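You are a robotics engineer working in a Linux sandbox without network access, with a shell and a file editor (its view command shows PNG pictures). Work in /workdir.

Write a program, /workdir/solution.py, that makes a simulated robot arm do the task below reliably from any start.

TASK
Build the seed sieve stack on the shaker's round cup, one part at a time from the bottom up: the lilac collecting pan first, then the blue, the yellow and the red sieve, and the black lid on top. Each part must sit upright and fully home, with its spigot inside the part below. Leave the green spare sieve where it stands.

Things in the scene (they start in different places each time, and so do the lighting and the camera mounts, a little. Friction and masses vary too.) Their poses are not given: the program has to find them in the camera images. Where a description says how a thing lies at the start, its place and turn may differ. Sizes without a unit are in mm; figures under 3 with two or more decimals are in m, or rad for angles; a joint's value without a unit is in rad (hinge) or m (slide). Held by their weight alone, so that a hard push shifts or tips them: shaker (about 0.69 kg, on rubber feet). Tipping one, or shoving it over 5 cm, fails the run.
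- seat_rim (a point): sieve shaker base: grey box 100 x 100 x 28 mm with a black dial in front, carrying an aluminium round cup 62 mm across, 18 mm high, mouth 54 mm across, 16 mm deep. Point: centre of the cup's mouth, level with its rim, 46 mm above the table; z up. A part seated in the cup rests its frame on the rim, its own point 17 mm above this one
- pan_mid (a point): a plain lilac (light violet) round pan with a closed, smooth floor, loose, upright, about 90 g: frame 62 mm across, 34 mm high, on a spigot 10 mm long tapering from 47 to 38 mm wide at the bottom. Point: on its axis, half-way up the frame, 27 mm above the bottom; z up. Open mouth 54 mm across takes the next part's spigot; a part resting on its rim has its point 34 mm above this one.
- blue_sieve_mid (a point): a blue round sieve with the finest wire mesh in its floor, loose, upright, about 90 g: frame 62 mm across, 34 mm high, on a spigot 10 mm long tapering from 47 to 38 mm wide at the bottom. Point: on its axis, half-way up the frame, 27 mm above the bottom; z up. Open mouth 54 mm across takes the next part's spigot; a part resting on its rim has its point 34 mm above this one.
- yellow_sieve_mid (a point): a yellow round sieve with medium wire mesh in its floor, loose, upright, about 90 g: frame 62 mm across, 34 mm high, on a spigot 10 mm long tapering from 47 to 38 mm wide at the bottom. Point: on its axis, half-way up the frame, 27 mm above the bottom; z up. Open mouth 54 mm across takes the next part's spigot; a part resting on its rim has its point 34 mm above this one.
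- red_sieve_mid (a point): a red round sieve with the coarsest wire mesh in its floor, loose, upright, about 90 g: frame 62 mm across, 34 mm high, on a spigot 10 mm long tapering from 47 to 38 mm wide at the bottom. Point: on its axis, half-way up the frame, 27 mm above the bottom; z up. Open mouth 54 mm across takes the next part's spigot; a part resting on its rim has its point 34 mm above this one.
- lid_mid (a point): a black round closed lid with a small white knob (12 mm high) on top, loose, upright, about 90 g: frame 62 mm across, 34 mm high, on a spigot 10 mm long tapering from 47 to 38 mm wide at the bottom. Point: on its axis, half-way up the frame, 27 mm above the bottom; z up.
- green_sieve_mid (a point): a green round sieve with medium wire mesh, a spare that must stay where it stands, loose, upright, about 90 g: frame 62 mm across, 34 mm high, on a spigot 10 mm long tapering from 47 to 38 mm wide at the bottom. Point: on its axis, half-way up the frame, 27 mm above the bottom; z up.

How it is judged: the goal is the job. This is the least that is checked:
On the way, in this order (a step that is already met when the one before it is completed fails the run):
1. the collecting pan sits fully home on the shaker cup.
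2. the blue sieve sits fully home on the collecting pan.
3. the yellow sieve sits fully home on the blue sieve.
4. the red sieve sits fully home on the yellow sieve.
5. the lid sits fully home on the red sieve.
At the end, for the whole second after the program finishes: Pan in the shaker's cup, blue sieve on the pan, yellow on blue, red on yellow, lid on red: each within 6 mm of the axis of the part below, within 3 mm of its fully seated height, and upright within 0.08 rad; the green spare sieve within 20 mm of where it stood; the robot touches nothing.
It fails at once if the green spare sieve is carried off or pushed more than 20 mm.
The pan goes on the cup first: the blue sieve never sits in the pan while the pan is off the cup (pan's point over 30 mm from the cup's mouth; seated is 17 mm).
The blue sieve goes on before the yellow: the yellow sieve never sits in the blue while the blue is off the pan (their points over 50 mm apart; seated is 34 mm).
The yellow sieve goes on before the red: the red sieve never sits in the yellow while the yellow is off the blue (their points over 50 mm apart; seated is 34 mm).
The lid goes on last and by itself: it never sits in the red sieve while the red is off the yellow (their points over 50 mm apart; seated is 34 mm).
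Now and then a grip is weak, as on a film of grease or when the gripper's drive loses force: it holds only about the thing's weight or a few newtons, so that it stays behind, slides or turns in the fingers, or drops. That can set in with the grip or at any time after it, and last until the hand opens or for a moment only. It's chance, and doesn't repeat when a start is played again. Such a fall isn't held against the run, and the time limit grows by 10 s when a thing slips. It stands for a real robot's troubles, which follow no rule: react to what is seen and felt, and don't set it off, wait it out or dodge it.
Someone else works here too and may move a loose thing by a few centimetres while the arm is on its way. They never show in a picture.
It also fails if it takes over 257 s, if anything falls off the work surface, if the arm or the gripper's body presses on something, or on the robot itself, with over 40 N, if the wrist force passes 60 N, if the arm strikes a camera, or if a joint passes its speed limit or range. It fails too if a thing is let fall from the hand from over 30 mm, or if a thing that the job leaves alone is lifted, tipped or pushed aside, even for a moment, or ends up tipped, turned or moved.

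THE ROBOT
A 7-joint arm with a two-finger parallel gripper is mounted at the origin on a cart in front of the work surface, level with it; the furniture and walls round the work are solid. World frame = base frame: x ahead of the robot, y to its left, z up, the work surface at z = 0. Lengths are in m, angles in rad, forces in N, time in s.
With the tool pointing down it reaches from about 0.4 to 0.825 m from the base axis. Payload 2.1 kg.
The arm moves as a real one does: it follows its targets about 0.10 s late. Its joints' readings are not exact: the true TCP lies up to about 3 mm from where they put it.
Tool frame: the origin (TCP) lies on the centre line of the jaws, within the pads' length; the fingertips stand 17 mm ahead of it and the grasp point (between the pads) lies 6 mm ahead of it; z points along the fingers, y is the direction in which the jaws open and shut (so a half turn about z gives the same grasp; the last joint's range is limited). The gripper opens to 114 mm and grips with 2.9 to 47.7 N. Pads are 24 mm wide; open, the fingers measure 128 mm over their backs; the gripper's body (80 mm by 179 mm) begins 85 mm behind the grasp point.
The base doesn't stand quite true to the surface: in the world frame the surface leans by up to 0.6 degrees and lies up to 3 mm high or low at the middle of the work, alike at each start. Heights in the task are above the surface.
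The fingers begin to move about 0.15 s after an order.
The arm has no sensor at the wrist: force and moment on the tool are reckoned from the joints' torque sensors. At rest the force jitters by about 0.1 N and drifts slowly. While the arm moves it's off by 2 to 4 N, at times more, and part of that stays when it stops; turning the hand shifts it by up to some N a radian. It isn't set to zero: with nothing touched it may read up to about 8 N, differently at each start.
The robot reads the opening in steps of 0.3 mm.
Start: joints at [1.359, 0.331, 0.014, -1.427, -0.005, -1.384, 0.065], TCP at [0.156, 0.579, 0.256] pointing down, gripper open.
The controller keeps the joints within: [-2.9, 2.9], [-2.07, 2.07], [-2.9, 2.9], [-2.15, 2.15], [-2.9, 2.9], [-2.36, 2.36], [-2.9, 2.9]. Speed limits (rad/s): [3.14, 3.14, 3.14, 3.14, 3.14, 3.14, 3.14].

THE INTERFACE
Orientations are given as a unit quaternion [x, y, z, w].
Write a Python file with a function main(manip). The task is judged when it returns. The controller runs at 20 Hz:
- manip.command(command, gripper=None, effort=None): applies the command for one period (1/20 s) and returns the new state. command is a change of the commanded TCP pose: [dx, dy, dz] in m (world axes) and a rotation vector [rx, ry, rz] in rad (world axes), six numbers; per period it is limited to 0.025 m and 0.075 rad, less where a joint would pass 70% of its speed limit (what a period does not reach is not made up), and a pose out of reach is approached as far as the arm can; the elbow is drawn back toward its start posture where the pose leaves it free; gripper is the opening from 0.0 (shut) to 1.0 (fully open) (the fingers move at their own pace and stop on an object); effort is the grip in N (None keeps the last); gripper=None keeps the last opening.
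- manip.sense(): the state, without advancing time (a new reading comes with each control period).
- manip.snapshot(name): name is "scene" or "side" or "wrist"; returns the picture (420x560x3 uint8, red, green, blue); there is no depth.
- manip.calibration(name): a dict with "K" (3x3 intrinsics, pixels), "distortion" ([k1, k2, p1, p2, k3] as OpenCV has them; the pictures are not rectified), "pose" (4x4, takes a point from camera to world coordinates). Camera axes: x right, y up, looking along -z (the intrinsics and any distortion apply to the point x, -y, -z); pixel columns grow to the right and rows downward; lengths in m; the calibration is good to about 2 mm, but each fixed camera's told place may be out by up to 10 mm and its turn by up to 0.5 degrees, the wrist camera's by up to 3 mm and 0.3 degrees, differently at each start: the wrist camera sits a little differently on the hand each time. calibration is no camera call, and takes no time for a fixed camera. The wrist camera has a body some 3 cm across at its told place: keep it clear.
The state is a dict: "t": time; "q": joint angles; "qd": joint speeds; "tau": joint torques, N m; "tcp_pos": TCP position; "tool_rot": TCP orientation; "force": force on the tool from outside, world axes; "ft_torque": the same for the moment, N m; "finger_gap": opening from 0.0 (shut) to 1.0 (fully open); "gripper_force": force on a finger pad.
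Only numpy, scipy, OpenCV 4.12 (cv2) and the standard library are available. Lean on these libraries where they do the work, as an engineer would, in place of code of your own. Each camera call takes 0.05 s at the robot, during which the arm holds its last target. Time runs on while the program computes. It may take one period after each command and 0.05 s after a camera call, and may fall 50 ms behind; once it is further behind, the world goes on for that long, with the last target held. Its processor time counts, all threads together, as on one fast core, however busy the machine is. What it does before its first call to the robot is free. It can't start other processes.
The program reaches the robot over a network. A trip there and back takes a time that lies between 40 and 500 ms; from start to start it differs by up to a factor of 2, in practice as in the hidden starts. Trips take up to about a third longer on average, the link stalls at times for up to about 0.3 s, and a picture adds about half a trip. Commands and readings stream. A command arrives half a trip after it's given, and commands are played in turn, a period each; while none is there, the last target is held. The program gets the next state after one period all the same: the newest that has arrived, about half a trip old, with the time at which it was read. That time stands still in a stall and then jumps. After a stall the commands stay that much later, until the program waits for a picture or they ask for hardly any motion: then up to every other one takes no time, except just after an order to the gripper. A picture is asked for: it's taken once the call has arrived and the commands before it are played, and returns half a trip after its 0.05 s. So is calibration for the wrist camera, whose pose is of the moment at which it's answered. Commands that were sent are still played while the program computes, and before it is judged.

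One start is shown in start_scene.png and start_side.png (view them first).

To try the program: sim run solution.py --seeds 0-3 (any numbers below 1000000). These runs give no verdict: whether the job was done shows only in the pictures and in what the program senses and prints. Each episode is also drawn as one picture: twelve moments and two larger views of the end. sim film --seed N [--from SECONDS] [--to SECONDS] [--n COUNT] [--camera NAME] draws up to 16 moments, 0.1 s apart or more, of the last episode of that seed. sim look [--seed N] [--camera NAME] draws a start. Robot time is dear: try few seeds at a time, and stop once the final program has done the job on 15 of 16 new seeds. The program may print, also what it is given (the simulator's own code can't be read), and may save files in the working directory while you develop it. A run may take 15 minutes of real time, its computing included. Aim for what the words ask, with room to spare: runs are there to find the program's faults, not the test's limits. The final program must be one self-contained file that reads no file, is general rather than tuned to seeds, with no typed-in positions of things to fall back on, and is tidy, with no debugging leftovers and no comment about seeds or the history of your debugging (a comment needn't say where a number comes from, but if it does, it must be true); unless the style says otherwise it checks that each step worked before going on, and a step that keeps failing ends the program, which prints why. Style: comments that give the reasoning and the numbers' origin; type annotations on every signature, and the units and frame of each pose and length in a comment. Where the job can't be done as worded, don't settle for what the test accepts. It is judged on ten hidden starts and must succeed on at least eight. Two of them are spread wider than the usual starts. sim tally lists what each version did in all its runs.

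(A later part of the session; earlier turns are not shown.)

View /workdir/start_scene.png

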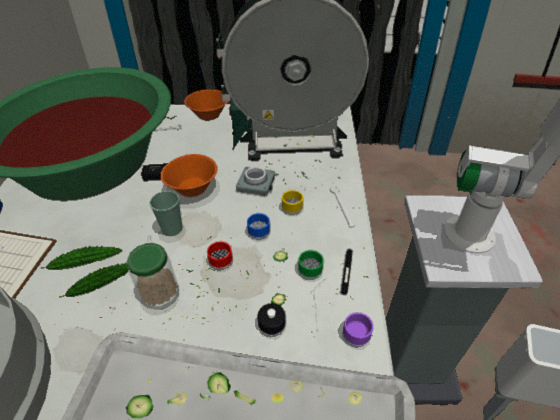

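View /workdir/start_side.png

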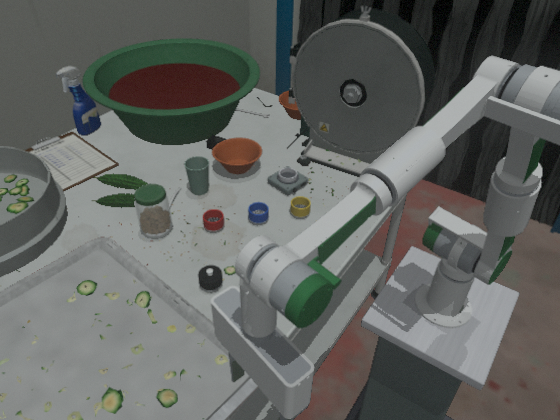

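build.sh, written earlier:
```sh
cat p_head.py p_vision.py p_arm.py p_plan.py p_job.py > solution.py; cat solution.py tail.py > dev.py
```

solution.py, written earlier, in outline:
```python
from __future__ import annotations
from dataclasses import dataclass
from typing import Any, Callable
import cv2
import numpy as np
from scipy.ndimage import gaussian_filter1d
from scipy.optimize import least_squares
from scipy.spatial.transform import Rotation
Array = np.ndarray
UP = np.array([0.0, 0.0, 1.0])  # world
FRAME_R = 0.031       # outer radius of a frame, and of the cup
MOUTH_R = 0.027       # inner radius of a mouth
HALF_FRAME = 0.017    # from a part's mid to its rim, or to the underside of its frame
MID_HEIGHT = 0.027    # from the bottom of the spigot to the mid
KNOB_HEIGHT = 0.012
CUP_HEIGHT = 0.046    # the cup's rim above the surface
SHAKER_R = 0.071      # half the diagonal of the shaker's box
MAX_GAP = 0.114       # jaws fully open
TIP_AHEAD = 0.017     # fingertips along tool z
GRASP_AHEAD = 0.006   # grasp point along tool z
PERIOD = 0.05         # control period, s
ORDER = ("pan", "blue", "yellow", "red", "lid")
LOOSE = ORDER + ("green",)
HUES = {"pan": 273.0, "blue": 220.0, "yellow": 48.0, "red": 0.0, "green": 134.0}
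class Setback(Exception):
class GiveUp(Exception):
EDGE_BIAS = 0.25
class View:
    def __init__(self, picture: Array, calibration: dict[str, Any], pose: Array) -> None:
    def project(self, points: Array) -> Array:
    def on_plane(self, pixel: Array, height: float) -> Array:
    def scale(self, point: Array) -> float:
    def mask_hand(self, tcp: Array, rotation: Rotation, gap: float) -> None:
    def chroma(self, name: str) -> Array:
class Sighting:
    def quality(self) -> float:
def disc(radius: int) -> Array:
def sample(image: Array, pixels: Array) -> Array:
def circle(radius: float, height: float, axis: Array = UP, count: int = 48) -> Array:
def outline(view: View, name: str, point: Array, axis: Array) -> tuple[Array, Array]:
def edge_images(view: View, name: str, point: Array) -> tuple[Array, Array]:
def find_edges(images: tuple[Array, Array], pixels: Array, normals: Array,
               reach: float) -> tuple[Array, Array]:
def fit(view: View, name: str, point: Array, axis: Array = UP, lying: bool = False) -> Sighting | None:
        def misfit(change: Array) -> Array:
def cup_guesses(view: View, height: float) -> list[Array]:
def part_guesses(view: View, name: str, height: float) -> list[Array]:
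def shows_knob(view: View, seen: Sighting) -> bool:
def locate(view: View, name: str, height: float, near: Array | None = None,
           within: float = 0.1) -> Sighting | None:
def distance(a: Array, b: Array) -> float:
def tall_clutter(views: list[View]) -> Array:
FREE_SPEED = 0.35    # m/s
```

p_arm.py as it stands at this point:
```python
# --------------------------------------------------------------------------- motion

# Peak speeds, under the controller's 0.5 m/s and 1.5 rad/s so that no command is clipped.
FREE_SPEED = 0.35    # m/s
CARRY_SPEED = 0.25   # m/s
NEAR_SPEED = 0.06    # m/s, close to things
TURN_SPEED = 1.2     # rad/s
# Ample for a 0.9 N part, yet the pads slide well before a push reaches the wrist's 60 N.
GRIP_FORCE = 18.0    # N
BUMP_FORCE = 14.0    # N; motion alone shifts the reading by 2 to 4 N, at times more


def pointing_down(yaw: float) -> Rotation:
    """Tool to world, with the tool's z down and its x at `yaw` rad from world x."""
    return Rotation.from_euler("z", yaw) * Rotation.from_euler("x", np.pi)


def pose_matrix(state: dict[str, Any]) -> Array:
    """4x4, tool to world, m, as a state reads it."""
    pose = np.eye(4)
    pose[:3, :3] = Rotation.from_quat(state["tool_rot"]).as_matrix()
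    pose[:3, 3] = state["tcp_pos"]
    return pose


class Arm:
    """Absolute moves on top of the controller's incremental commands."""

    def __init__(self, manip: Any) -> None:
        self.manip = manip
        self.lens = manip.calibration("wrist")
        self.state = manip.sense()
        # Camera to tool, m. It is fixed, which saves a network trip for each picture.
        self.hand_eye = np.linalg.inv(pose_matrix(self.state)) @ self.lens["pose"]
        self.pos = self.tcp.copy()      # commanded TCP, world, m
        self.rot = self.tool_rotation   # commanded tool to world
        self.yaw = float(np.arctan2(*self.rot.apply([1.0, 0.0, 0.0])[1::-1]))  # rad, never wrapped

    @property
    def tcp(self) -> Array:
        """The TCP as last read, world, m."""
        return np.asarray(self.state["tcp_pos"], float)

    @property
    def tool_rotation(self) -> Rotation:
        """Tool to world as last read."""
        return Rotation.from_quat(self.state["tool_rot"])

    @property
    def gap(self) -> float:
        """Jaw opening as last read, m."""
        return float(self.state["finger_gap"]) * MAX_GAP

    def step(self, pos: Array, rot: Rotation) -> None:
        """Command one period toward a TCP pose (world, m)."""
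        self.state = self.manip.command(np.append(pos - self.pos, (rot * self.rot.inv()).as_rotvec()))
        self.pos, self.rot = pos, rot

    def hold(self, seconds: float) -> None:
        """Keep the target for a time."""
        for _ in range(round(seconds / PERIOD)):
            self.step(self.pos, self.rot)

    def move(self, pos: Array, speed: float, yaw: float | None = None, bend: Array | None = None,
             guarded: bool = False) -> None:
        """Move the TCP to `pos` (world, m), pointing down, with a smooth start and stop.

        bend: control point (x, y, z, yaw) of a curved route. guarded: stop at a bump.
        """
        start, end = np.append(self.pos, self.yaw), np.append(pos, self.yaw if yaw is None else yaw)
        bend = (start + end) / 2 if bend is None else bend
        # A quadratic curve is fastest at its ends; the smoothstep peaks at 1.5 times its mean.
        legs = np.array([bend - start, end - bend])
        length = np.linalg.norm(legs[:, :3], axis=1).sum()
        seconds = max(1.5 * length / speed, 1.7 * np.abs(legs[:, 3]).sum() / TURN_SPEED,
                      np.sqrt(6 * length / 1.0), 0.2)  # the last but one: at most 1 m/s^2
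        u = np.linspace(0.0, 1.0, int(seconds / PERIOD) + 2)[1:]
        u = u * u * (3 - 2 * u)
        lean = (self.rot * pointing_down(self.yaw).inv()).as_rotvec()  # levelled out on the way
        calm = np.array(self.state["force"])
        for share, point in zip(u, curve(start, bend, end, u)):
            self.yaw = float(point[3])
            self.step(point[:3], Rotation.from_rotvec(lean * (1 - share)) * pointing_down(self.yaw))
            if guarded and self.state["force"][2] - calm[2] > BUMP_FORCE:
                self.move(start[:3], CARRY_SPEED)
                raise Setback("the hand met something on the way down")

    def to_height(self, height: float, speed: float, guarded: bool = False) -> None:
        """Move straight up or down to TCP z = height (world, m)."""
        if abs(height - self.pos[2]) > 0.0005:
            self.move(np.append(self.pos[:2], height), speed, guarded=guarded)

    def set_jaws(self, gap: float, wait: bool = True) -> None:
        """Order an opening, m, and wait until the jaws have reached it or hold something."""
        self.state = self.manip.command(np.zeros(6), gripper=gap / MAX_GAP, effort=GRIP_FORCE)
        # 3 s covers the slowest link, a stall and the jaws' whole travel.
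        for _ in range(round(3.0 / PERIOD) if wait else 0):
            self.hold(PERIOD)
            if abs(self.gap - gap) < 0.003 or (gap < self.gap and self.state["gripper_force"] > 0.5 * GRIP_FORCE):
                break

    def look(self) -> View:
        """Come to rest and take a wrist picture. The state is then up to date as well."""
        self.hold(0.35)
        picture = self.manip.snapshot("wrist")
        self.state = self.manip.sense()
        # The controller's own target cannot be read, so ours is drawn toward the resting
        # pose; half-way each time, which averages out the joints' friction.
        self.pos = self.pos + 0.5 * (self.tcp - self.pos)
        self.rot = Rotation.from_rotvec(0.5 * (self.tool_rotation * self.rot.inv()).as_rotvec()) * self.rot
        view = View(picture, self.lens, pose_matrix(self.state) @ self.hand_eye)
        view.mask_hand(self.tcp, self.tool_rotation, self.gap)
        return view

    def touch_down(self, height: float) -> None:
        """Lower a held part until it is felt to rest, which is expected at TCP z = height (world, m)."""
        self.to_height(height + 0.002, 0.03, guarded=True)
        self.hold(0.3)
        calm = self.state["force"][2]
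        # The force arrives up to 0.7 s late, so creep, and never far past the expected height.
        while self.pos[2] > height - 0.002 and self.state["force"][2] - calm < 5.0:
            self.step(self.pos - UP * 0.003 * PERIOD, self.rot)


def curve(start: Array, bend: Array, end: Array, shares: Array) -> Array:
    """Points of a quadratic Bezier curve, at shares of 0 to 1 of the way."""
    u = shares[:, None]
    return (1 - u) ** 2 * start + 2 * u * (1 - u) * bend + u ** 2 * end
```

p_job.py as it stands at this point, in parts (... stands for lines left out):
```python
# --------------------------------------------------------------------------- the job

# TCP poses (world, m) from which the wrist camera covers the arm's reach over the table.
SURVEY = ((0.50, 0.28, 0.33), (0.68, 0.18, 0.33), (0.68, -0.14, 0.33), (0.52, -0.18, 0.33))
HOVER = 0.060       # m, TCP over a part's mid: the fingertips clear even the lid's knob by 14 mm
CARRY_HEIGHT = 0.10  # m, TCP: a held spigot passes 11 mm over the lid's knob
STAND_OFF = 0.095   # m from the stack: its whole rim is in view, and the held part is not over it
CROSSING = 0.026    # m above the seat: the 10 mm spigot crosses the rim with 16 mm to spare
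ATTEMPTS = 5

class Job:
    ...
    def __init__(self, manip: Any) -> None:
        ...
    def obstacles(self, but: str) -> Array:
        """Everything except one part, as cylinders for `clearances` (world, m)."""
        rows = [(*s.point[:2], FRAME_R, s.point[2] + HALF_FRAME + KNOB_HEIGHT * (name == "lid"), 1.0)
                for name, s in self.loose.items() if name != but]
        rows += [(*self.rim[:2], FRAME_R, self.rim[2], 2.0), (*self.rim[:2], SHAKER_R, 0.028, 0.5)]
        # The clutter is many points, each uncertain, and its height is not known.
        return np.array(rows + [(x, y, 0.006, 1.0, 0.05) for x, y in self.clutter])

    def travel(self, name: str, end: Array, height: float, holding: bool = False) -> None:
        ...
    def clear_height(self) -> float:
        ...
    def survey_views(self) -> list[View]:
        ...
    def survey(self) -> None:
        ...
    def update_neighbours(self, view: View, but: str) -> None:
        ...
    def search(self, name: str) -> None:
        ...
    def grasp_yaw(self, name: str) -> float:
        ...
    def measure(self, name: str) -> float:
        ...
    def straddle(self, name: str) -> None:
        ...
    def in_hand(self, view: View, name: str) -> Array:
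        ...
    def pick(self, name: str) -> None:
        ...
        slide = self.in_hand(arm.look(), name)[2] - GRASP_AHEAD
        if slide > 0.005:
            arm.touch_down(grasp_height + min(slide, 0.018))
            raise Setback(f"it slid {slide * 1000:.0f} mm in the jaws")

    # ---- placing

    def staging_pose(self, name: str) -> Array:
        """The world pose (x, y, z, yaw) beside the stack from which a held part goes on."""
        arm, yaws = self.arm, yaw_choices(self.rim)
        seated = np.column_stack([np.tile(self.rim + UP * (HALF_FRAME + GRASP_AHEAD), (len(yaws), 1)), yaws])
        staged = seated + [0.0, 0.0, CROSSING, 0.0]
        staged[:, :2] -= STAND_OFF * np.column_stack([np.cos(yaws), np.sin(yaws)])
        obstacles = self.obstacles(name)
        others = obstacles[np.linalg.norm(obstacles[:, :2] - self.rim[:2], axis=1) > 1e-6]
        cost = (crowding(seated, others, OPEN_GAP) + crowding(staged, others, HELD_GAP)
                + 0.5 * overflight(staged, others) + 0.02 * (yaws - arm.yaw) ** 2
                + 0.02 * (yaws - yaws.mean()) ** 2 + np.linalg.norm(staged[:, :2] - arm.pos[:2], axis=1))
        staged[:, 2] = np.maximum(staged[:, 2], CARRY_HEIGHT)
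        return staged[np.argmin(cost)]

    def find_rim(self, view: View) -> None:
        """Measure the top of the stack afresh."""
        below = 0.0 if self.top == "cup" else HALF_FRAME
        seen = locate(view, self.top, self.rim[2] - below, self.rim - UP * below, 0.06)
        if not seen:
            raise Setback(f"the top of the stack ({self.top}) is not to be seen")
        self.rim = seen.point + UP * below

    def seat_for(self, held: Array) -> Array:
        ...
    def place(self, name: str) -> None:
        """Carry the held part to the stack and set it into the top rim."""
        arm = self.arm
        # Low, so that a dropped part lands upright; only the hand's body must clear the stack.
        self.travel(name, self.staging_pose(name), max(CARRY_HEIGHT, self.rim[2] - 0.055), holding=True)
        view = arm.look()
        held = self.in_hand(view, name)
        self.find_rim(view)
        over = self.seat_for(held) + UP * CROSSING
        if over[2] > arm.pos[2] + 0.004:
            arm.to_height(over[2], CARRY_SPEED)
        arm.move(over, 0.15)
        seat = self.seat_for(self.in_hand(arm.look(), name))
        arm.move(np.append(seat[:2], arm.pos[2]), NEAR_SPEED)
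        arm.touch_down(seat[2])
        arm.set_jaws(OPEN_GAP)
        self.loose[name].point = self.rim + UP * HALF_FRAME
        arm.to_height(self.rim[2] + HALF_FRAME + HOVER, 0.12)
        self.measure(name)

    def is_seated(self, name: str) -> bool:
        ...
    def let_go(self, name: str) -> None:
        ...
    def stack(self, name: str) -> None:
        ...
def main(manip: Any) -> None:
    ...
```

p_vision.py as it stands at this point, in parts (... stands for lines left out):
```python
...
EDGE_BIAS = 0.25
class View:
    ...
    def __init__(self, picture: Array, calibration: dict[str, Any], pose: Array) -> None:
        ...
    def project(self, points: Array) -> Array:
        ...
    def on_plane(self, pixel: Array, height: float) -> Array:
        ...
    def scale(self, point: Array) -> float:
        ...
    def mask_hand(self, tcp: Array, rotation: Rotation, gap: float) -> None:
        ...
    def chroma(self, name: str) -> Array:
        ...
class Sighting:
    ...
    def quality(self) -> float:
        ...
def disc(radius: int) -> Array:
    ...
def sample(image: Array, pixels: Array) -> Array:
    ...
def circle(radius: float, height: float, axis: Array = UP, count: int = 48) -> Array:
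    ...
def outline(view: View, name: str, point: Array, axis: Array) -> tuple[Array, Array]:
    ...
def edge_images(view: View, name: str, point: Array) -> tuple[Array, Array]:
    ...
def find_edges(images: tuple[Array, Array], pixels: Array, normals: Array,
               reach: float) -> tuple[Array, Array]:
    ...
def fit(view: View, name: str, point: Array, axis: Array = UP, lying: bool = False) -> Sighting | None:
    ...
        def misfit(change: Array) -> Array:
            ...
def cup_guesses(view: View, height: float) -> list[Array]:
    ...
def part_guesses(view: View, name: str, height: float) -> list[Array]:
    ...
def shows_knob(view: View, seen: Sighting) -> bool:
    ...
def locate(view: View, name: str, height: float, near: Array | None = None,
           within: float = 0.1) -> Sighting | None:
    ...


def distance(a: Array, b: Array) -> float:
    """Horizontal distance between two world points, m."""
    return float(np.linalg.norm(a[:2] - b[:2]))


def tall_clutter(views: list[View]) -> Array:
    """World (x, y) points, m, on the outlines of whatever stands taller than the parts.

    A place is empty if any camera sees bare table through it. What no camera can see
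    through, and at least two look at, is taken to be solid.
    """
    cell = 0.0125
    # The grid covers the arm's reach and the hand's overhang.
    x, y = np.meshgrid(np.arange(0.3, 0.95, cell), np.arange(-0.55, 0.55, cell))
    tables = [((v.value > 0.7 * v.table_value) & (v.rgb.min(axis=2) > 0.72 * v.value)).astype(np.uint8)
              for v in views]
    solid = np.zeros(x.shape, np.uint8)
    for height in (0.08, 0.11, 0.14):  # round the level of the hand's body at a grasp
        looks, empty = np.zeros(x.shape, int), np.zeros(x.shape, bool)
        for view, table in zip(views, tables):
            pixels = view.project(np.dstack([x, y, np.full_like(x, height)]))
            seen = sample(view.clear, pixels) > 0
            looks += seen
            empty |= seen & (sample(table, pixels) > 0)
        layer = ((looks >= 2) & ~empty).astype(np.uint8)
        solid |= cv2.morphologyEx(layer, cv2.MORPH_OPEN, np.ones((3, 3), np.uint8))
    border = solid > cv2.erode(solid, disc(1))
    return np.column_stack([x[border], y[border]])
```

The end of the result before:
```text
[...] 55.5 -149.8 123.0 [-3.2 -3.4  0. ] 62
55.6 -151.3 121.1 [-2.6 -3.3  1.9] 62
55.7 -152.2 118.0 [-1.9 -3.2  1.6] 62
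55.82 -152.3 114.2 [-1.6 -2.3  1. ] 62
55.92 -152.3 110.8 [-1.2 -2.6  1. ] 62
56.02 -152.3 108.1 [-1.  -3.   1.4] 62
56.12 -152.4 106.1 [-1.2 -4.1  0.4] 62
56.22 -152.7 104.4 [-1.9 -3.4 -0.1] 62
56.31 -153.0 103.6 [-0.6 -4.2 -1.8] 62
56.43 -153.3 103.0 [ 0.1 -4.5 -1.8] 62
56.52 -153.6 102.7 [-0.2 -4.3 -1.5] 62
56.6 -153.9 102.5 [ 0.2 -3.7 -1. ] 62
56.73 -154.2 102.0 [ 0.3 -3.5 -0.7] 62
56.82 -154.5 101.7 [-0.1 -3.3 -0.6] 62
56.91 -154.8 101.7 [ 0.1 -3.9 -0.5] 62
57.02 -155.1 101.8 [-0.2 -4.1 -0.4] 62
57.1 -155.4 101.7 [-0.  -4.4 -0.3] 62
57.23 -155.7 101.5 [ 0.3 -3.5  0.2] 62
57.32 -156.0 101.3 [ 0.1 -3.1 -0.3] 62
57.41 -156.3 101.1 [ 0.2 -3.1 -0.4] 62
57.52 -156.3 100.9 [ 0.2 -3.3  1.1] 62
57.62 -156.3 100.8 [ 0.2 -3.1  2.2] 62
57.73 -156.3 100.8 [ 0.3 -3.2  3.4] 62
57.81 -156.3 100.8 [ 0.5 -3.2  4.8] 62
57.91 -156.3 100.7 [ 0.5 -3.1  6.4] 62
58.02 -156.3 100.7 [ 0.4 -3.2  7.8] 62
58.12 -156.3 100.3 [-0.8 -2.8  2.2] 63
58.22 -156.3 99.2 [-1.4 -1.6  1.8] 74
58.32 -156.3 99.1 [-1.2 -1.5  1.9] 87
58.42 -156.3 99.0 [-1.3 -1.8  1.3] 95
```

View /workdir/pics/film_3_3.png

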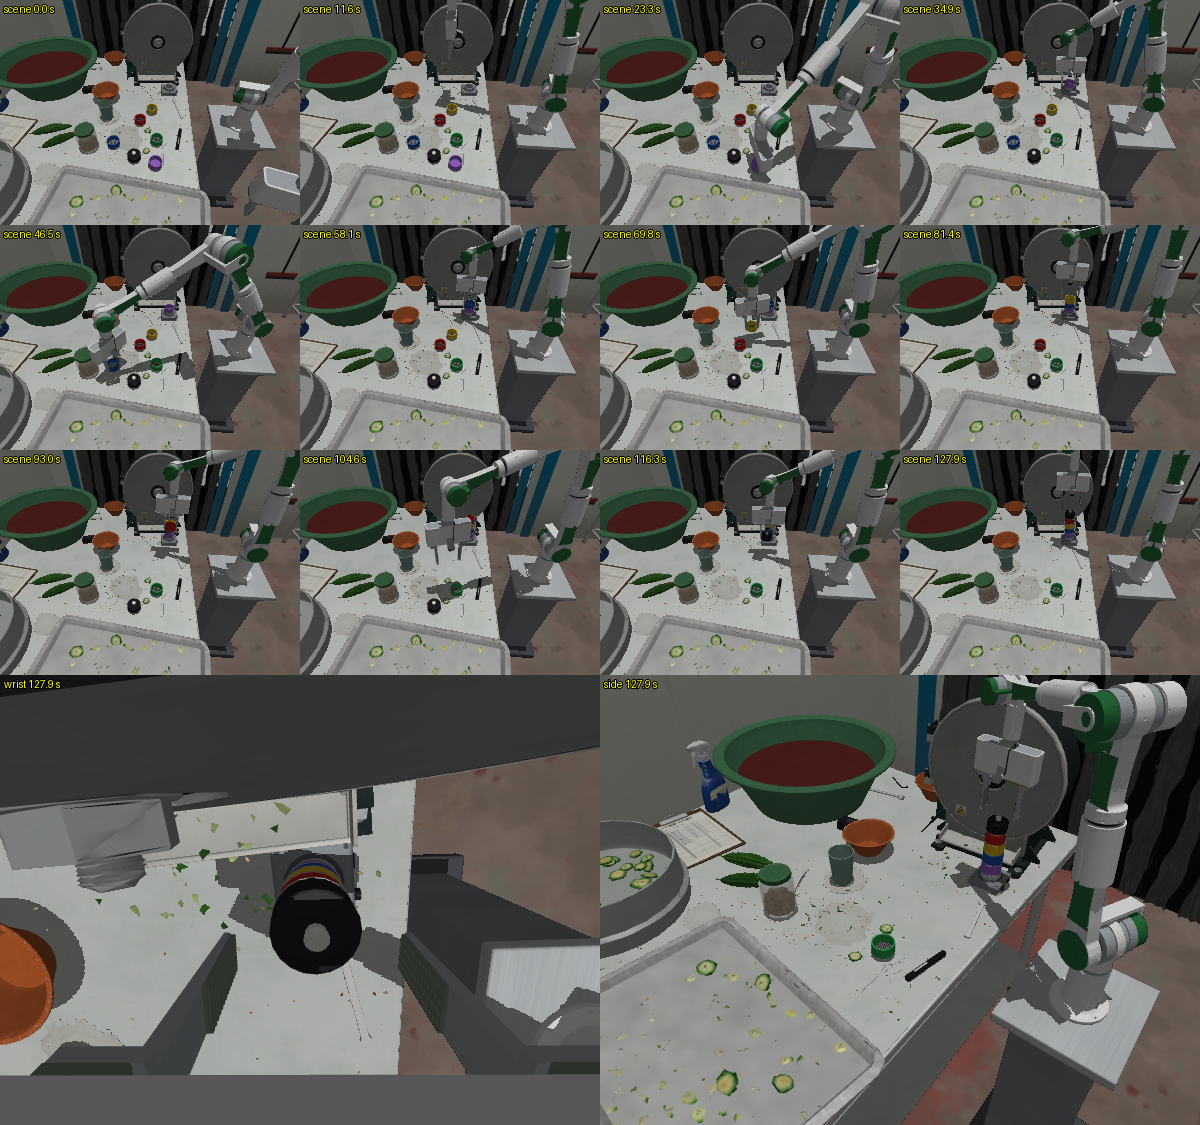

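```bash
cd /workdir; cat > st.py <<'E'
import pickle,numpy as np,sys
np.set_printoptions(precision=1,suppress=True,linewidth=200)
L=pickle.load(open(f'd/r{sys.argv[1]}.pkl','rb'))
p=np.zeros(3);p0=None
for i,(c,k,s) in enumerate(L['states']):
    p+=c[:3]
    if float(sys.argv[2])<s['t']<float(sys.argv[3]) and i%int(sys.argv[4])==0:
        if p0 is None:p0=s['tcp_pos']-p
        print(round(s['t'],2),(p+p0)*1e3,s['tcp_pos']*1e3,s['force'],round(s['finger_gap']*114,1),round(s['gripper_force'],1),np.round(s['q'],2).tolist())
E
python3 st.py 70711 94.5 101.3 5
cat > cl.py <<'E'
import pickle,sys
from solution import *
import solution
def views(L):
    V=[]
    for n,im,s in L['views']:
        if n=='wrist':
            v=View(im,L['cal_wrist'],pose_matrix(s)@L['he']);v.mask_hand(s['tcp_pos'],Rotation.from_quat(s['tool_rot']),s['finger_gap']*.114)
        else: v=View(im,L['cal_'+n],L['cal_'+n]['pose'])
        v.s=s;V.append(v)
    return V
def load(k): return pickle.load(open(f'd/r{k}.pkl','rb'))
if __name__=='__main__':
  L=load(sys.argv[1]);V=views(L);o=[]
  for v in V[:5]:
    im=v.rgb.astype('u1')[...,::-1].copy()
    for p in v.project(np.c_[L['clutter'],np.full(len(L['clutter']),.11)]): cv2.circle(im,tuple(p.astype(int)),2,(0,0,255),-1)
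    o.append(im)
  t=np.full((420,560,3),255,'u1')
  f=lambda p:(int(280-p[1]*500),int((1-p[0])*500))
  for p in L['clutter']:cv2.circle(t,f(p),2,(0,0,255),-1)
  for p in list(L['loose'].values())+[L['rim']]:cv2.circle(t,f(p),15,(0,0,0),1)
  for y in np.arange(-.5,.6,.1): cv2.line(t,f((1,y)),f((0,y)),(200,200,200))
  cv2.imwrite('m.png',np.vstack([np.hstack(o[:3]),np.hstack(o[3:]+[t])]))
E
python3 cl.py 70711
```

View /workdir/m.png

```text
94.52 [ 405.2 -182.6  196. ] [ 405.2 -182.6  196. ] [-0.9 -0.  -1.4] 60.6 18.0 [-0.13, 0.08, -0.21, -1.87, 0.02, -1.19, 1.24]
94.76 [ 404.7 -202.7  196.2] [ 405.3 -203.2  195.8] [-1.9 -0.2 -0.7] 60.6 18.0 [-0.18, 0.1, -0.22, -1.85, 0.03, -1.19, 1.19]
95.0 [ 404.7 -203.4  196.2] [ 405.1 -238.   195.8] [-1.  -2.  -0.9] 60.6 18.0 [-0.24, 0.14, -0.23, -1.81, 0.03, -1.19, 1.11]
96.1 [ 404.4 -203.4  196.2] [ 404.4 -275.1  196.4] [ 0.5 -3.6 -0.9] 60.6 18.0 [-0.33, 0.18, -0.21, -1.77, 0.04, -1.2, 1.04]
96.34 [ 404.  -203.4  195.8] [ 403.7 -274.9  196. ] [ 0.4 -3.9  0.1] 60.6 18.0 [-0.33, 0.18, -0.21, -1.77, 0.04, -1.2, 1.04]
96.59 [ 404.  -203.4  191.6] [ 403.5 -274.9  195.9] [ 0.3 -3.9 -0.4] 60.6 18.0 [-0.34, 0.18, -0.21, -1.77, 0.04, -1.2, 1.04]
96.85 [ 404.  -203.4  184.8] [ 402.8 -274.9  195.8] [ 0.3 -4.   0.1] 60.6 18.0 [-0.35, 0.17, -0.2, -1.78, 0.04, -1.2, 1.04]
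97.09 [ 404.  -203.4  177.9] [ 402.6 -274.7  193.6] [ 0.3 -4.  -0.1] 60.6 18.0 [-0.36, 0.17, -0.19, -1.78, 0.03, -1.19, 1.04]
97.34 [ 404.  -203.4  173. ] [ 402.8 -274.8  188.8] [-2.2 -3.5 -1.1] 60.6 18.0 [-0.36, 0.17, -0.18, -1.79, 0.03, -1.18, 1.04]
97.59 [ 404.  -203.4  172. ] [ 402.8 -274.8  180.8] [-1.3 -2.1  2.2] 60.6 18.0 [-0.37, 0.18, -0.17, -1.8, 0.03, -1.16, 1.04]
97.84 [ 404.  -203.4  171.9] [ 402.7 -274.8  174.4] [-0.7 -2.9 -0.3] 60.6 18.0 [-0.38, 0.18, -0.16, -1.81, 0.03, -1.15, 1.04]
98.1 [ 404.  -203.4  171.1] [ 402.7 -274.8  171.6] [ 1.1 -2.7  0.1] 60.6 18.0 [-0.39, 0.19, -0.15, -1.82, 0.03, -1.14, 1.05]
98.35 [ 404.  -203.4  170.4] [ 402.7 -274.8  171. ] [ 0.5 -2.8 -0.3] 60.6 18.0 [-0.39, 0.19, -0.15, -1.82, 0.03, -1.14, 1.05]
98.58 [ 404.  -203.4  169.6] [ 402.7 -274.8  170.2] [ 0.5 -2.8  0.1] 60.6 18.0 [-0.4, 0.19, -0.14, -1.82, 0.03, -1.14, 1.05]
98.85 [ 404.  -203.4  168.9] [ 402.7 -274.8  169.9] [ 0.2 -2.9 -1.1] 60.6 18.0 [-0.4, 0.18, -0.13, -1.82, 0.03, -1.14, 1.05]
99.1 [ 404.  -203.4  168.1] [ 402.8 -274.8  169.5] [ 0.4 -2.8 -0.6] 60.6 18.0 [-0.41, 0.18, -0.13, -1.82, 0.03, -1.14, 1.05]
99.35 [ 404.  -203.4  168. ] [ 402.8 -274.8  169. ] [ 0.1 -2.4  0.6] 60.6 18.0 [-0.41, 0.18, -0.12, -1.82, 0.02, -1.14, 1.05]
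99.59 [ 404.  -203.4  168. ] [ 402.8 -274.9  168.7] [-0.8 -2.1  2.5] 60.6 18.0 [-0.42, 0.18, -0.12, -1.83, 0.02, -1.14, 1.05]
99.84 [ 404.  -203.4  168. ] [ 402.7 -275.   168. ] [-0.7 -3.4  3.3] 61.5 0.9 [-0.42, 0.18, -0.11, -1.83, 0.02, -1.13, 1.05]
100.09 [ 404.  -203.4  168. ] [ 402.4 -275.3  167.2] [-3.7 -2.3  0.3] 91.6 0.0 [-0.43, 0.18, -0.11, -1.83, 0.02, -1.13, 1.05]
100.34 [ 404.  -203.4  179.1] [ 403.7 -274.5  167.3] [-2.6 -2.3  1.3] 95.9 0.0 [-0.43, 0.18, -0.11, -1.83, 0.02, -1.13, 1.05]
100.58 [ 404.  -203.4  207.6] [ 403.2 -274.8  167.6] [-3.1 -1.5  0.3] 95.9 0.0 [-0.43, 0.18, -0.1, -1.83, 0.02, -1.13, 1.05]
100.85 [ 404.  -203.4  223.9] [ 400.8 -273.7  169.2] [-1.4 -2.9 -0.9] 95.9 0.0 [-0.43, 0.18, -0.1, -1.83, 0.02, -1.14, 1.06]
101.08 [ 404.  -203.4  223.9] [ 402.1 -274.5  192.3] [-1.4 -2.  -1.6] 95.9 0.0 [-0.44, 0.16, -0.1, -1.8, 0.02, -1.19, 1.06]
```

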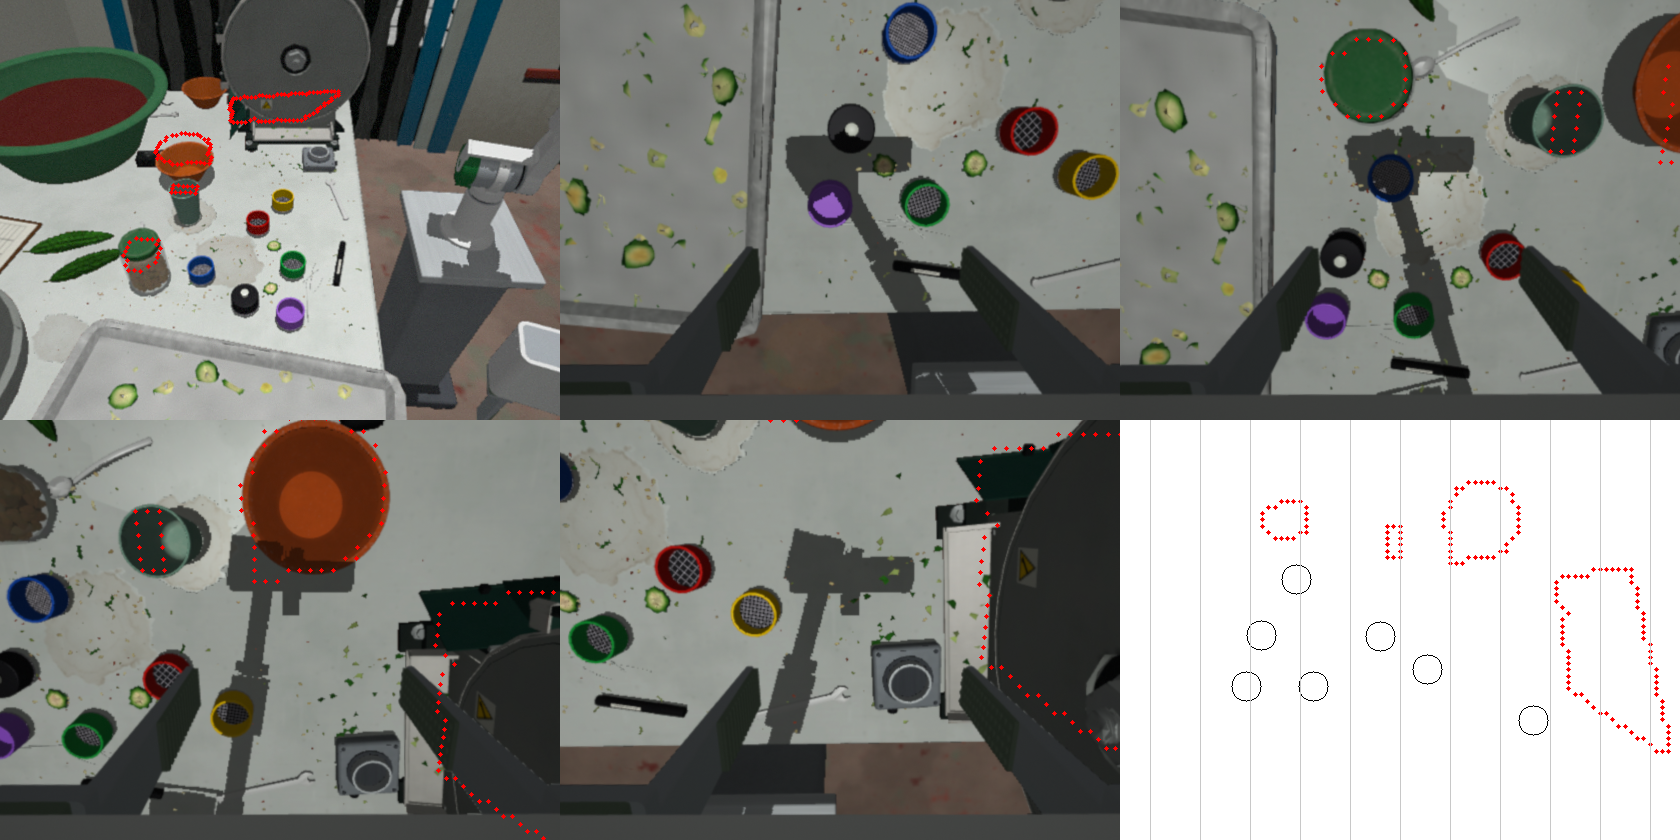

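```bash
cd /workdir; sim film --seed 3 --from 99.2 --to 100.6 --n 12 --camera wrist; python3 - <<'E'
from cl import *
L=load(70711);V=views(L)
cv2.imwrite('m.png',np.vstack([np.hstack([V[k].rgb.astype('u1')[...,::-1] for k in r]) for r in((23,27,28),(29,33,34))]))
d=pickle.load(open('d/p1.pkl','rb'))[1]
a=View(d[3][1],d[3][2],d[3][2]['pose']);b=View(d[4][1],d[4][2],d[4][2]['pose'])
for pa,pb in(((304,58),(346,88)),((275,103),(318,124))):
    u=[cv2.undistortPoints(np.array([[p]],float),x[2]['K'],x[2]['distortion'],P=x[2]['K'])[0,0] for p,x in((pa,d[3]),(pb,d[4]))]
    print(min(((np.linalg.norm(a.on_plane(u[0],h)-b.on_plane(u[1],h)),a.on_plane(u[0],h).round(3).tolist()) for h in np.arange(0,.5,.002))))
E
```

View /workdir/m.png

```text
picture: /workdir/pics/part_0_3.png
(np.float64(0.01891142688803794), [0.492, -0.391, 0.276])
(np.float64(0.013575952046455063), [0.581, -0.38, 0.126])
```

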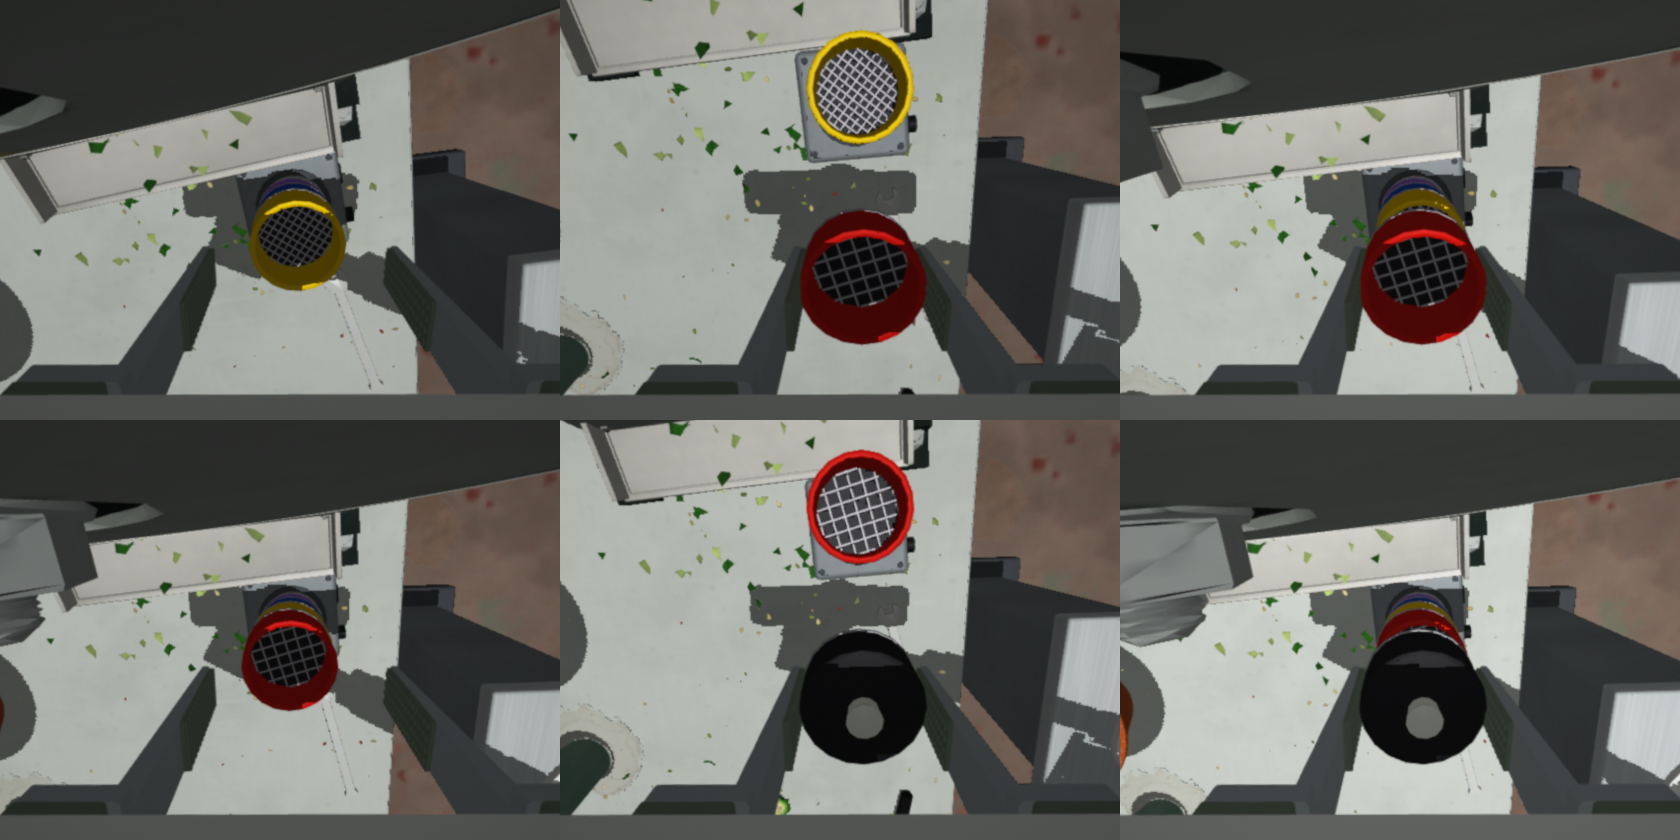

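View /workdir/pics/part_0_3.png

```bash
cd /workdir; python3 st.py 70711 99.5 101.3 1
```

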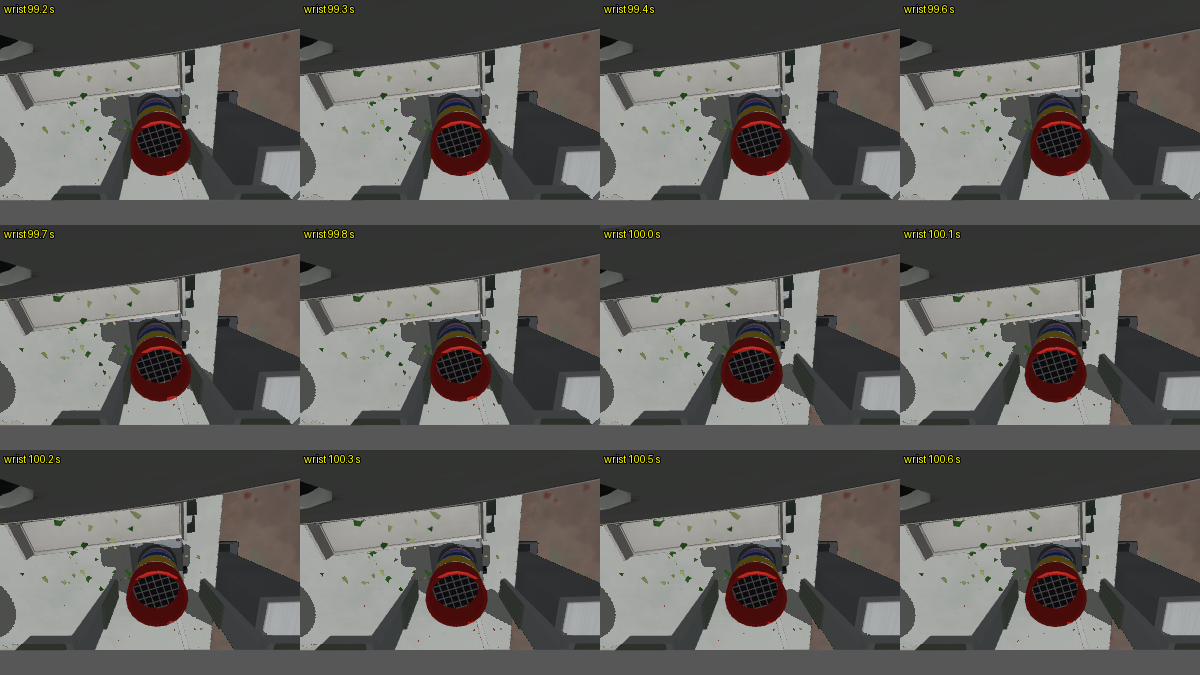

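```text
99.51 [ 402.8 -274.9  168.9] [ 402.8 -274.9  168.9] [-0.3 -1.8  2.2] 60.6 18.0 [-0.42, 0.18, -0.12, -1.82, 0.02, -1.14, 1.05]
99.55 [ 402.8 -274.9  168.9] [ 402.8 -274.9  168.8] [-0.4 -1.9  2.4] 60.6 18.0 [-0.42, 0.18, -0.12, -1.83, 0.02, -1.14, 1.05]
99.59 [ 402.8 -274.9  168.9] [ 402.8 -274.9  168.7] [-0.8 -2.1  2.5] 60.6 18.0 [-0.42, 0.18, -0.12, -1.83, 0.02, -1.14, 1.05]
99.65 [ 402.8 -274.9  168.9] [ 402.8 -275.   168.5] [-1.3 -2.2  2.7] 60.6 18.0 [-0.42, 0.18, -0.12, -1.83, 0.02, -1.13, 1.05]
99.7 [ 402.8 -274.9  168.9] [ 402.8 -275.   168.3] [-1.  -2.3  2.6] 60.6 18.0 [-0.42, 0.18, -0.12, -1.83, 0.02, -1.13, 1.05]
99.75 [ 402.8 -274.9  168.9] [ 402.8 -275.   168.1] [-1.2 -2.5  3.1] 60.6 18.1 [-0.42, 0.18, -0.12, -1.83, 0.02, -1.13, 1.05]
99.79 [ 402.8 -274.9  168.9] [ 402.9 -275.   168.1] [-1.2 -2.8  3.3] 60.6 18.2 [-0.42, 0.18, -0.12, -1.83, 0.02, -1.13, 1.05]
99.84 [ 402.8 -274.9  168.9] [ 402.7 -275.   168. ] [-0.7 -3.4  3.3] 61.5 0.9 [-0.42, 0.18, -0.11, -1.83, 0.02, -1.13, 1.05]
99.91 [ 402.8 -274.9  168.9] [ 400.7 -274.5  167.9] [-2.  -2.9  4.3] 68.1 1.3 [-0.42, 0.18, -0.11, -1.83, 0.02, -1.14, 1.06]
99.95 [ 402.8 -274.9  168.9] [ 400.8 -275.2  167.8] [-1.5 -2.7  2.7] 73.2 1.2 [-0.43, 0.18, -0.11, -1.83, 0.02, -1.14, 1.05]
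99.99 [ 402.8 -274.9  168.9] [ 400.4 -275.7  167.6] [-2.2 -2.3  2.1] 78.4 0.8 [-0.43, 0.18, -0.11, -1.83, 0.02, -1.14, 1.05]
100.04 [ 402.8 -274.9  168.9] [ 401.2 -275.6  167.3] [-3.  -2.9 -0.5] 85.3 0.0 [-0.43, 0.18, -0.11, -1.83, 0.02, -1.13, 1.05]
100.09 [ 402.8 -274.9  168.9] [ 402.4 -275.3  167.2] [-3.7 -2.3  0.3] 91.6 0.0 [-0.43, 0.18, -0.11, -1.83, 0.02, -1.13, 1.05]
100.15 [ 402.8 -274.9  168.9] [ 404.  -275.   167.2] [-3.  -2.2  0.5] 94.8 0.0 [-0.42, 0.18, -0.11, -1.83, 0.02, -1.13, 1.05]
100.18 [ 402.8 -274.9  169.7] [ 404.3 -274.5  167.2] [-3.4 -2.5 -0.4] 95.3 0.0 [-0.42, 0.18, -0.11, -1.83, 0.02, -1.13, 1.05]
100.24 [ 402.8 -274.9  172. ] [ 404.3 -274.3  167.1] [-2.8 -2.2  0.1] 95.9 0.0 [-0.42, 0.18, -0.11, -1.83, 0.02, -1.13, 1.05]
100.28 [ 402.8 -274.9  175.5] [ 404.  -274.4  167.2] [-2.6 -2.1  0.8] 95.9 0.0 [-0.43, 0.18, -0.11, -1.83, 0.02, -1.13, 1.05]
100.34 [ 402.8 -274.9  180. ] [ 403.7 -274.5  167.3] [-2.6 -2.3  1.3] 95.9 0.0 [-0.43, 0.18, -0.11, -1.83, 0.02, -1.13, 1.05]
100.4 [ 402.8 -274.9  185.2] [ 403.5 -274.6  167.4] [-2.2 -1.6  0.8] 95.9 0.0 [-0.43, 0.18, -0.11, -1.83, 0.02, -1.13, 1.05]
100.43 [ 402.8 -274.9  190.9] [ 403.5 -274.6  167.4] [-2.6 -1.6  0.5] 95.9 0.0 [-0.43, 0.18, -0.11, -1.83, 0.02, -1.13, 1.05]
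100.5 [ 402.8 -274.9  196.9] [ 403.3 -274.7  167.5] [-2.6 -1.2  0.3] 95.9 0.0 [-0.43, 0.18, -0.11, -1.83, 0.02, -1.13, 1.05]
100.54 [ 402.8 -274.9  202.8] [ 403.2 -274.8  167.6] [-2.6 -1.   0.2] 95.9 0.0 [-0.43, 0.18, -0.1, -1.83, 0.02, -1.13, 1.05]
100.58 [ 402.8 -274.9  208.5] [ 403.2 -274.8  167.6] [-3.1 -1.5  0.3] 95.9 0.0 [-0.43, 0.18, -0.1, -1.83, 0.02, -1.13, 1.05]
100.66 [ 402.8 -274.9  213.8] [ 402.9 -274.8  167.5] [-2.6 -1.3 -0. ] 95.9 0.0 [-0.43, 0.18, -0.1, -1.83, 0.02, -1.13, 1.05]
100.7 [ 402.8 -274.9  218.3] [ 402.9 -274.8  167.5] [-2.6 -1.2  0.2] 95.9 0.0 [-0.43, 0.18, -0.1, -1.83, 0.02, -1.13, 1.05]
100.75 [ 402.8 -274.9  221.8] [ 402.7 -274.8  167.7] [-1.8 -1.3 -0.5] 95.9 0.0 [-0.43, 0.18, -0.1, -1.83, 0.02, -1.13, 1.05]
100.81 [ 402.8 -274.9  224. ] [ 401.9 -274.3  168.2] [-0.9 -2.2 -0.2] 95.9 0.0 [-0.43, 0.18, -0.1, -1.83, 0.02, -1.14, 1.06]
100.85 [ 402.8 -274.9  224.9] [ 400.8 -273.7  169.2] [-1.4 -2.9 -0.9] 95.9 0.0 [-0.43, 0.18, -0.1, -1.83, 0.02, -1.14, 1.06]
100.9 [ 402.8 -274.9  224.9] [ 399.8 -273.1  172.2] [-1.1 -5.3 -1.9] 95.9 0.0 [-0.43, 0.17, -0.1, -1.83, 0.02, -1.15, 1.06]
100.95 [ 402.8 -274.9  224.9] [ 399.5 -273.   176.7] [-1.4 -4.7 -0.8] 95.9 0.0 [-0.43, 0.17, -0.1, -1.82, 0.02, -1.16, 1.06]
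101.0 [ 402.8 -274.9  224.9] [ 400.1 -273.3  182.2] [ 0.1 -4.3 -2.5] 95.9 0.0 [-0.43, 0.17, -0.1, -1.81, 0.02, -1.17, 1.06]
101.05 [ 402.8 -274.9  224.9] [ 401.2 -274.   188.2] [-2.7 -2.1 -1.3] 95.9 0.0 [-0.43, 0.16, -0.1, -1.8, 0.02, -1.18, 1.06]
101.08 [ 402.8 -274.9  224.9] [ 402.1 -274.5  192.3] [-1.4 -2.  -1.6] 95.9 0.0 [-0.44, 0.16, -0.1, -1.8, 0.02, -1.19, 1.06]
101.15 [ 402.8 -274.9  224.9] [ 402.9 -274.9  200.6] [ 0.9 -2.2 -1.7] 95.9 0.0 [-0.44, 0.15, -0.1, -1.78, 0.02, -1.21, 1.06]
101.19 [ 402.8 -274.9  224.9] [ 402.9 -274.9  205.5] [-0.8 -1.2 -0.4] 95.9 0.0 [-0.44, 0.15, -0.1, -1.78, 0.02, -1.22, 1.06]
```

```bash
cd /workdir; python3 - <<'E'
def sub(f,a,b):
    s=open(f).read(); assert a in s,(f,a); open(f,'w').write(s.replace(a,b))
def between(f,a,b,new):
    s=open(f).read(); i=s.index(a); j=s.index(b,i); open(f,'w').write(s[:i]+new+s[j:])
between('p_arm.py','    def touch_down','def curve','''    def touch_down(self, height: float) -> None:
        """Lower a held part to TCP z = height (world, m), where it is within about 1 mm of resting.

        Jaws that open while pressing down drag the part along, so any load is eased off.
        """
        calm = self.state["force"][2]
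        self.to_height(height, 0.035, guarded=True)
        for _ in range(4):
            self.look()
            load = self.state["force"][2] - calm
            if load < 4.0:  # N; what is left over from moving
                break
            self.to_height(self.pos[2] + 0.0015, NEAR_SPEED)


''')
between('p_job.py','    def staging_pose','    def find_rim','''    def staging_pose(self, name: str) -> Array:
        """The world pose (x, y, z, yaw) beside the stack from which a held part goes on."""
        arm = self.arm
        # The stack may be under the camera or to either side of it (bearing, rad from tool x).
        yaws, bearings = (a.ravel() for a in np.meshgrid(yaw_choices(self.rim), np.linspace(-1.4, 1.4, 9)))
        seated = np.column_stack([np.tile(self.rim + UP * (HALF_FRAME + GRASP_AHEAD), (len(yaws), 1)), yaws])
        staged = seated + [0.0, 0.0, CROSSING, 0.0]
        staged[:, :2] -= STAND_OFF * np.column_stack([np.cos(yaws + bearings), np.sin(yaws + bearings)])
        staged[:, 2] = np.maximum(staged[:, 2], CARRY_HEIGHT)
        obstacles = self.obstacles(name)
        others = obstacles[np.linalg.norm(obstacles[:, :2] - self.rim[:2], axis=1) > 1e-6]
        cost = (crowding(seated, others, OPEN_GAP) + crowding(staged, others, HELD_GAP)
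                + 0.5 * overflight(staged, others) + np.linalg.norm(staged[:, :2] - arm.pos[:2], axis=1)
                + 0.01 * (yaws - arm.yaw) ** 2 + 0.01 * (yaws - yaws.mean()) ** 2 + 0.04 * bearings ** 2)
        return staged[np.argmin(cost)]

''')
sub('p_job.py','((0.50, 0.28, 0.33), (0.68, 0.18, 0.33), (0.68, -0.14, 0.33), (0.52, -0.18, 0.33))','((0.46, 0.24, 0.33), (0.68, 0.16, 0.33), (0.68, -0.12, 0.33), (0.43, -0.16, 0.33))')
sub('p_job.py','(x, y, 0.006, 1.0, 0.05)','(x, y, 0.015, 1.0, 0.05)')
sub('p_job.py','arm.touch_down(seat[2])','arm.touch_down(seat[2] + 0.0003)')
between('p_vision.py','    tables = [','    solid = np.zeros(x','    tables = [bare_table(view) for view in views]\n')
sub('p_vision.py','def tall_clutter','''def bare_table(view: View) -> Array:
    """A mask of the pixels that surely show the lit table."""
    pale = (view.value > 0.7 * view.table_value) & (view.rgb.min(axis=2) > 0.7 * view.value)
    balanced = view.rgb / np.median(view.rgb[pale], axis=0)
    # Stains may be reddish or yellowish, but nothing greenish or bluish is table.
    mask = pale & (balanced[..., 0] > 0.93 * balanced.max(axis=2))
    # Closing fills in crumbs; eroding allows for the cameras' pose errors.
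    return cv2.erode(cv2.morphologyEx(mask.astype(np.uint8), cv2.MORPH_CLOSE, disc(2)), disc(2))


def tall_clutter''')
E
sh build.sh; sim run dev.py --seeds 3-6
```

```text
seed 3: ran (162.25 s, 2.44 s of it while the program computed)
  peaks (forces smoothed over 0.04 s; joint_speed as a share of its limit): {'wrist_N': 5.71, 'joint_speed': 0.5}; upsets: ['pan was moved 25 mm at 15.1 s']
  printed:
    pan: seated at 38 s
    blue: seated at 60 s
    yellow: it slipped out of the jaws
    yellow: seated at 114 s
    red: seated at 137 s
    lid: seated at 161 s
    The stack is complete.
    saved 70711
seed 4: ran (135.5 s, 2.52 s of it while the program computed)
  peaks (forces smoothed over 0.04 s; joint_speed as a share of its limit): {'wrist_N': 6.4, 'joint_speed': 0.44}
  printed:
    pan: seated at 35 s
    blue: seated at 62 s
    yellow: seated at 87 s
    red: seated at 109 s
    lid: seated at 134 s
    The stack is complete.
    saved 76684
seed 5: ran (123.08 s, 2.46 s of it while the program computed)
  peaks (forces smoothed over 0.04 s; joint_speed as a share of its limit): {'wrist_N': 2.43, 'joint_speed': 0.38}
  printed:
    pan: seated at 31 s
    blue: it slid 18 mm in the jaws
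    blue: seated at 61 s
    yellow: seated at 82 s
    red: seated at 103 s
    lid: seated at 121 s
    The stack is complete.
    saved 74671
seed 6: ran (120.87 s, 2.54 s of it while the program computed)
  peaks (forces smoothed over 0.04 s; joint_speed as a share of its limit): {'wrist_N': 2.63, 'joint_speed': 0.31}
  printed:
    pan: seated at 35 s
    blue: seated at 54 s
    yellow: seated at 76 s
    red: seated at 97 s
    lid: seated at 119 s
    The stack is complete.
    saved 84379
seed 3 drawn, picture: /workdir/pics/film_7_3.png
seed 4 drawn, picture: /workdir/pics/film_7_4.png
seed 5 drawn, picture: /workdir/pics/film_7_5.png
seed 6 drawn, picture: /workdir/pics/film_7_6.png
4 run
```

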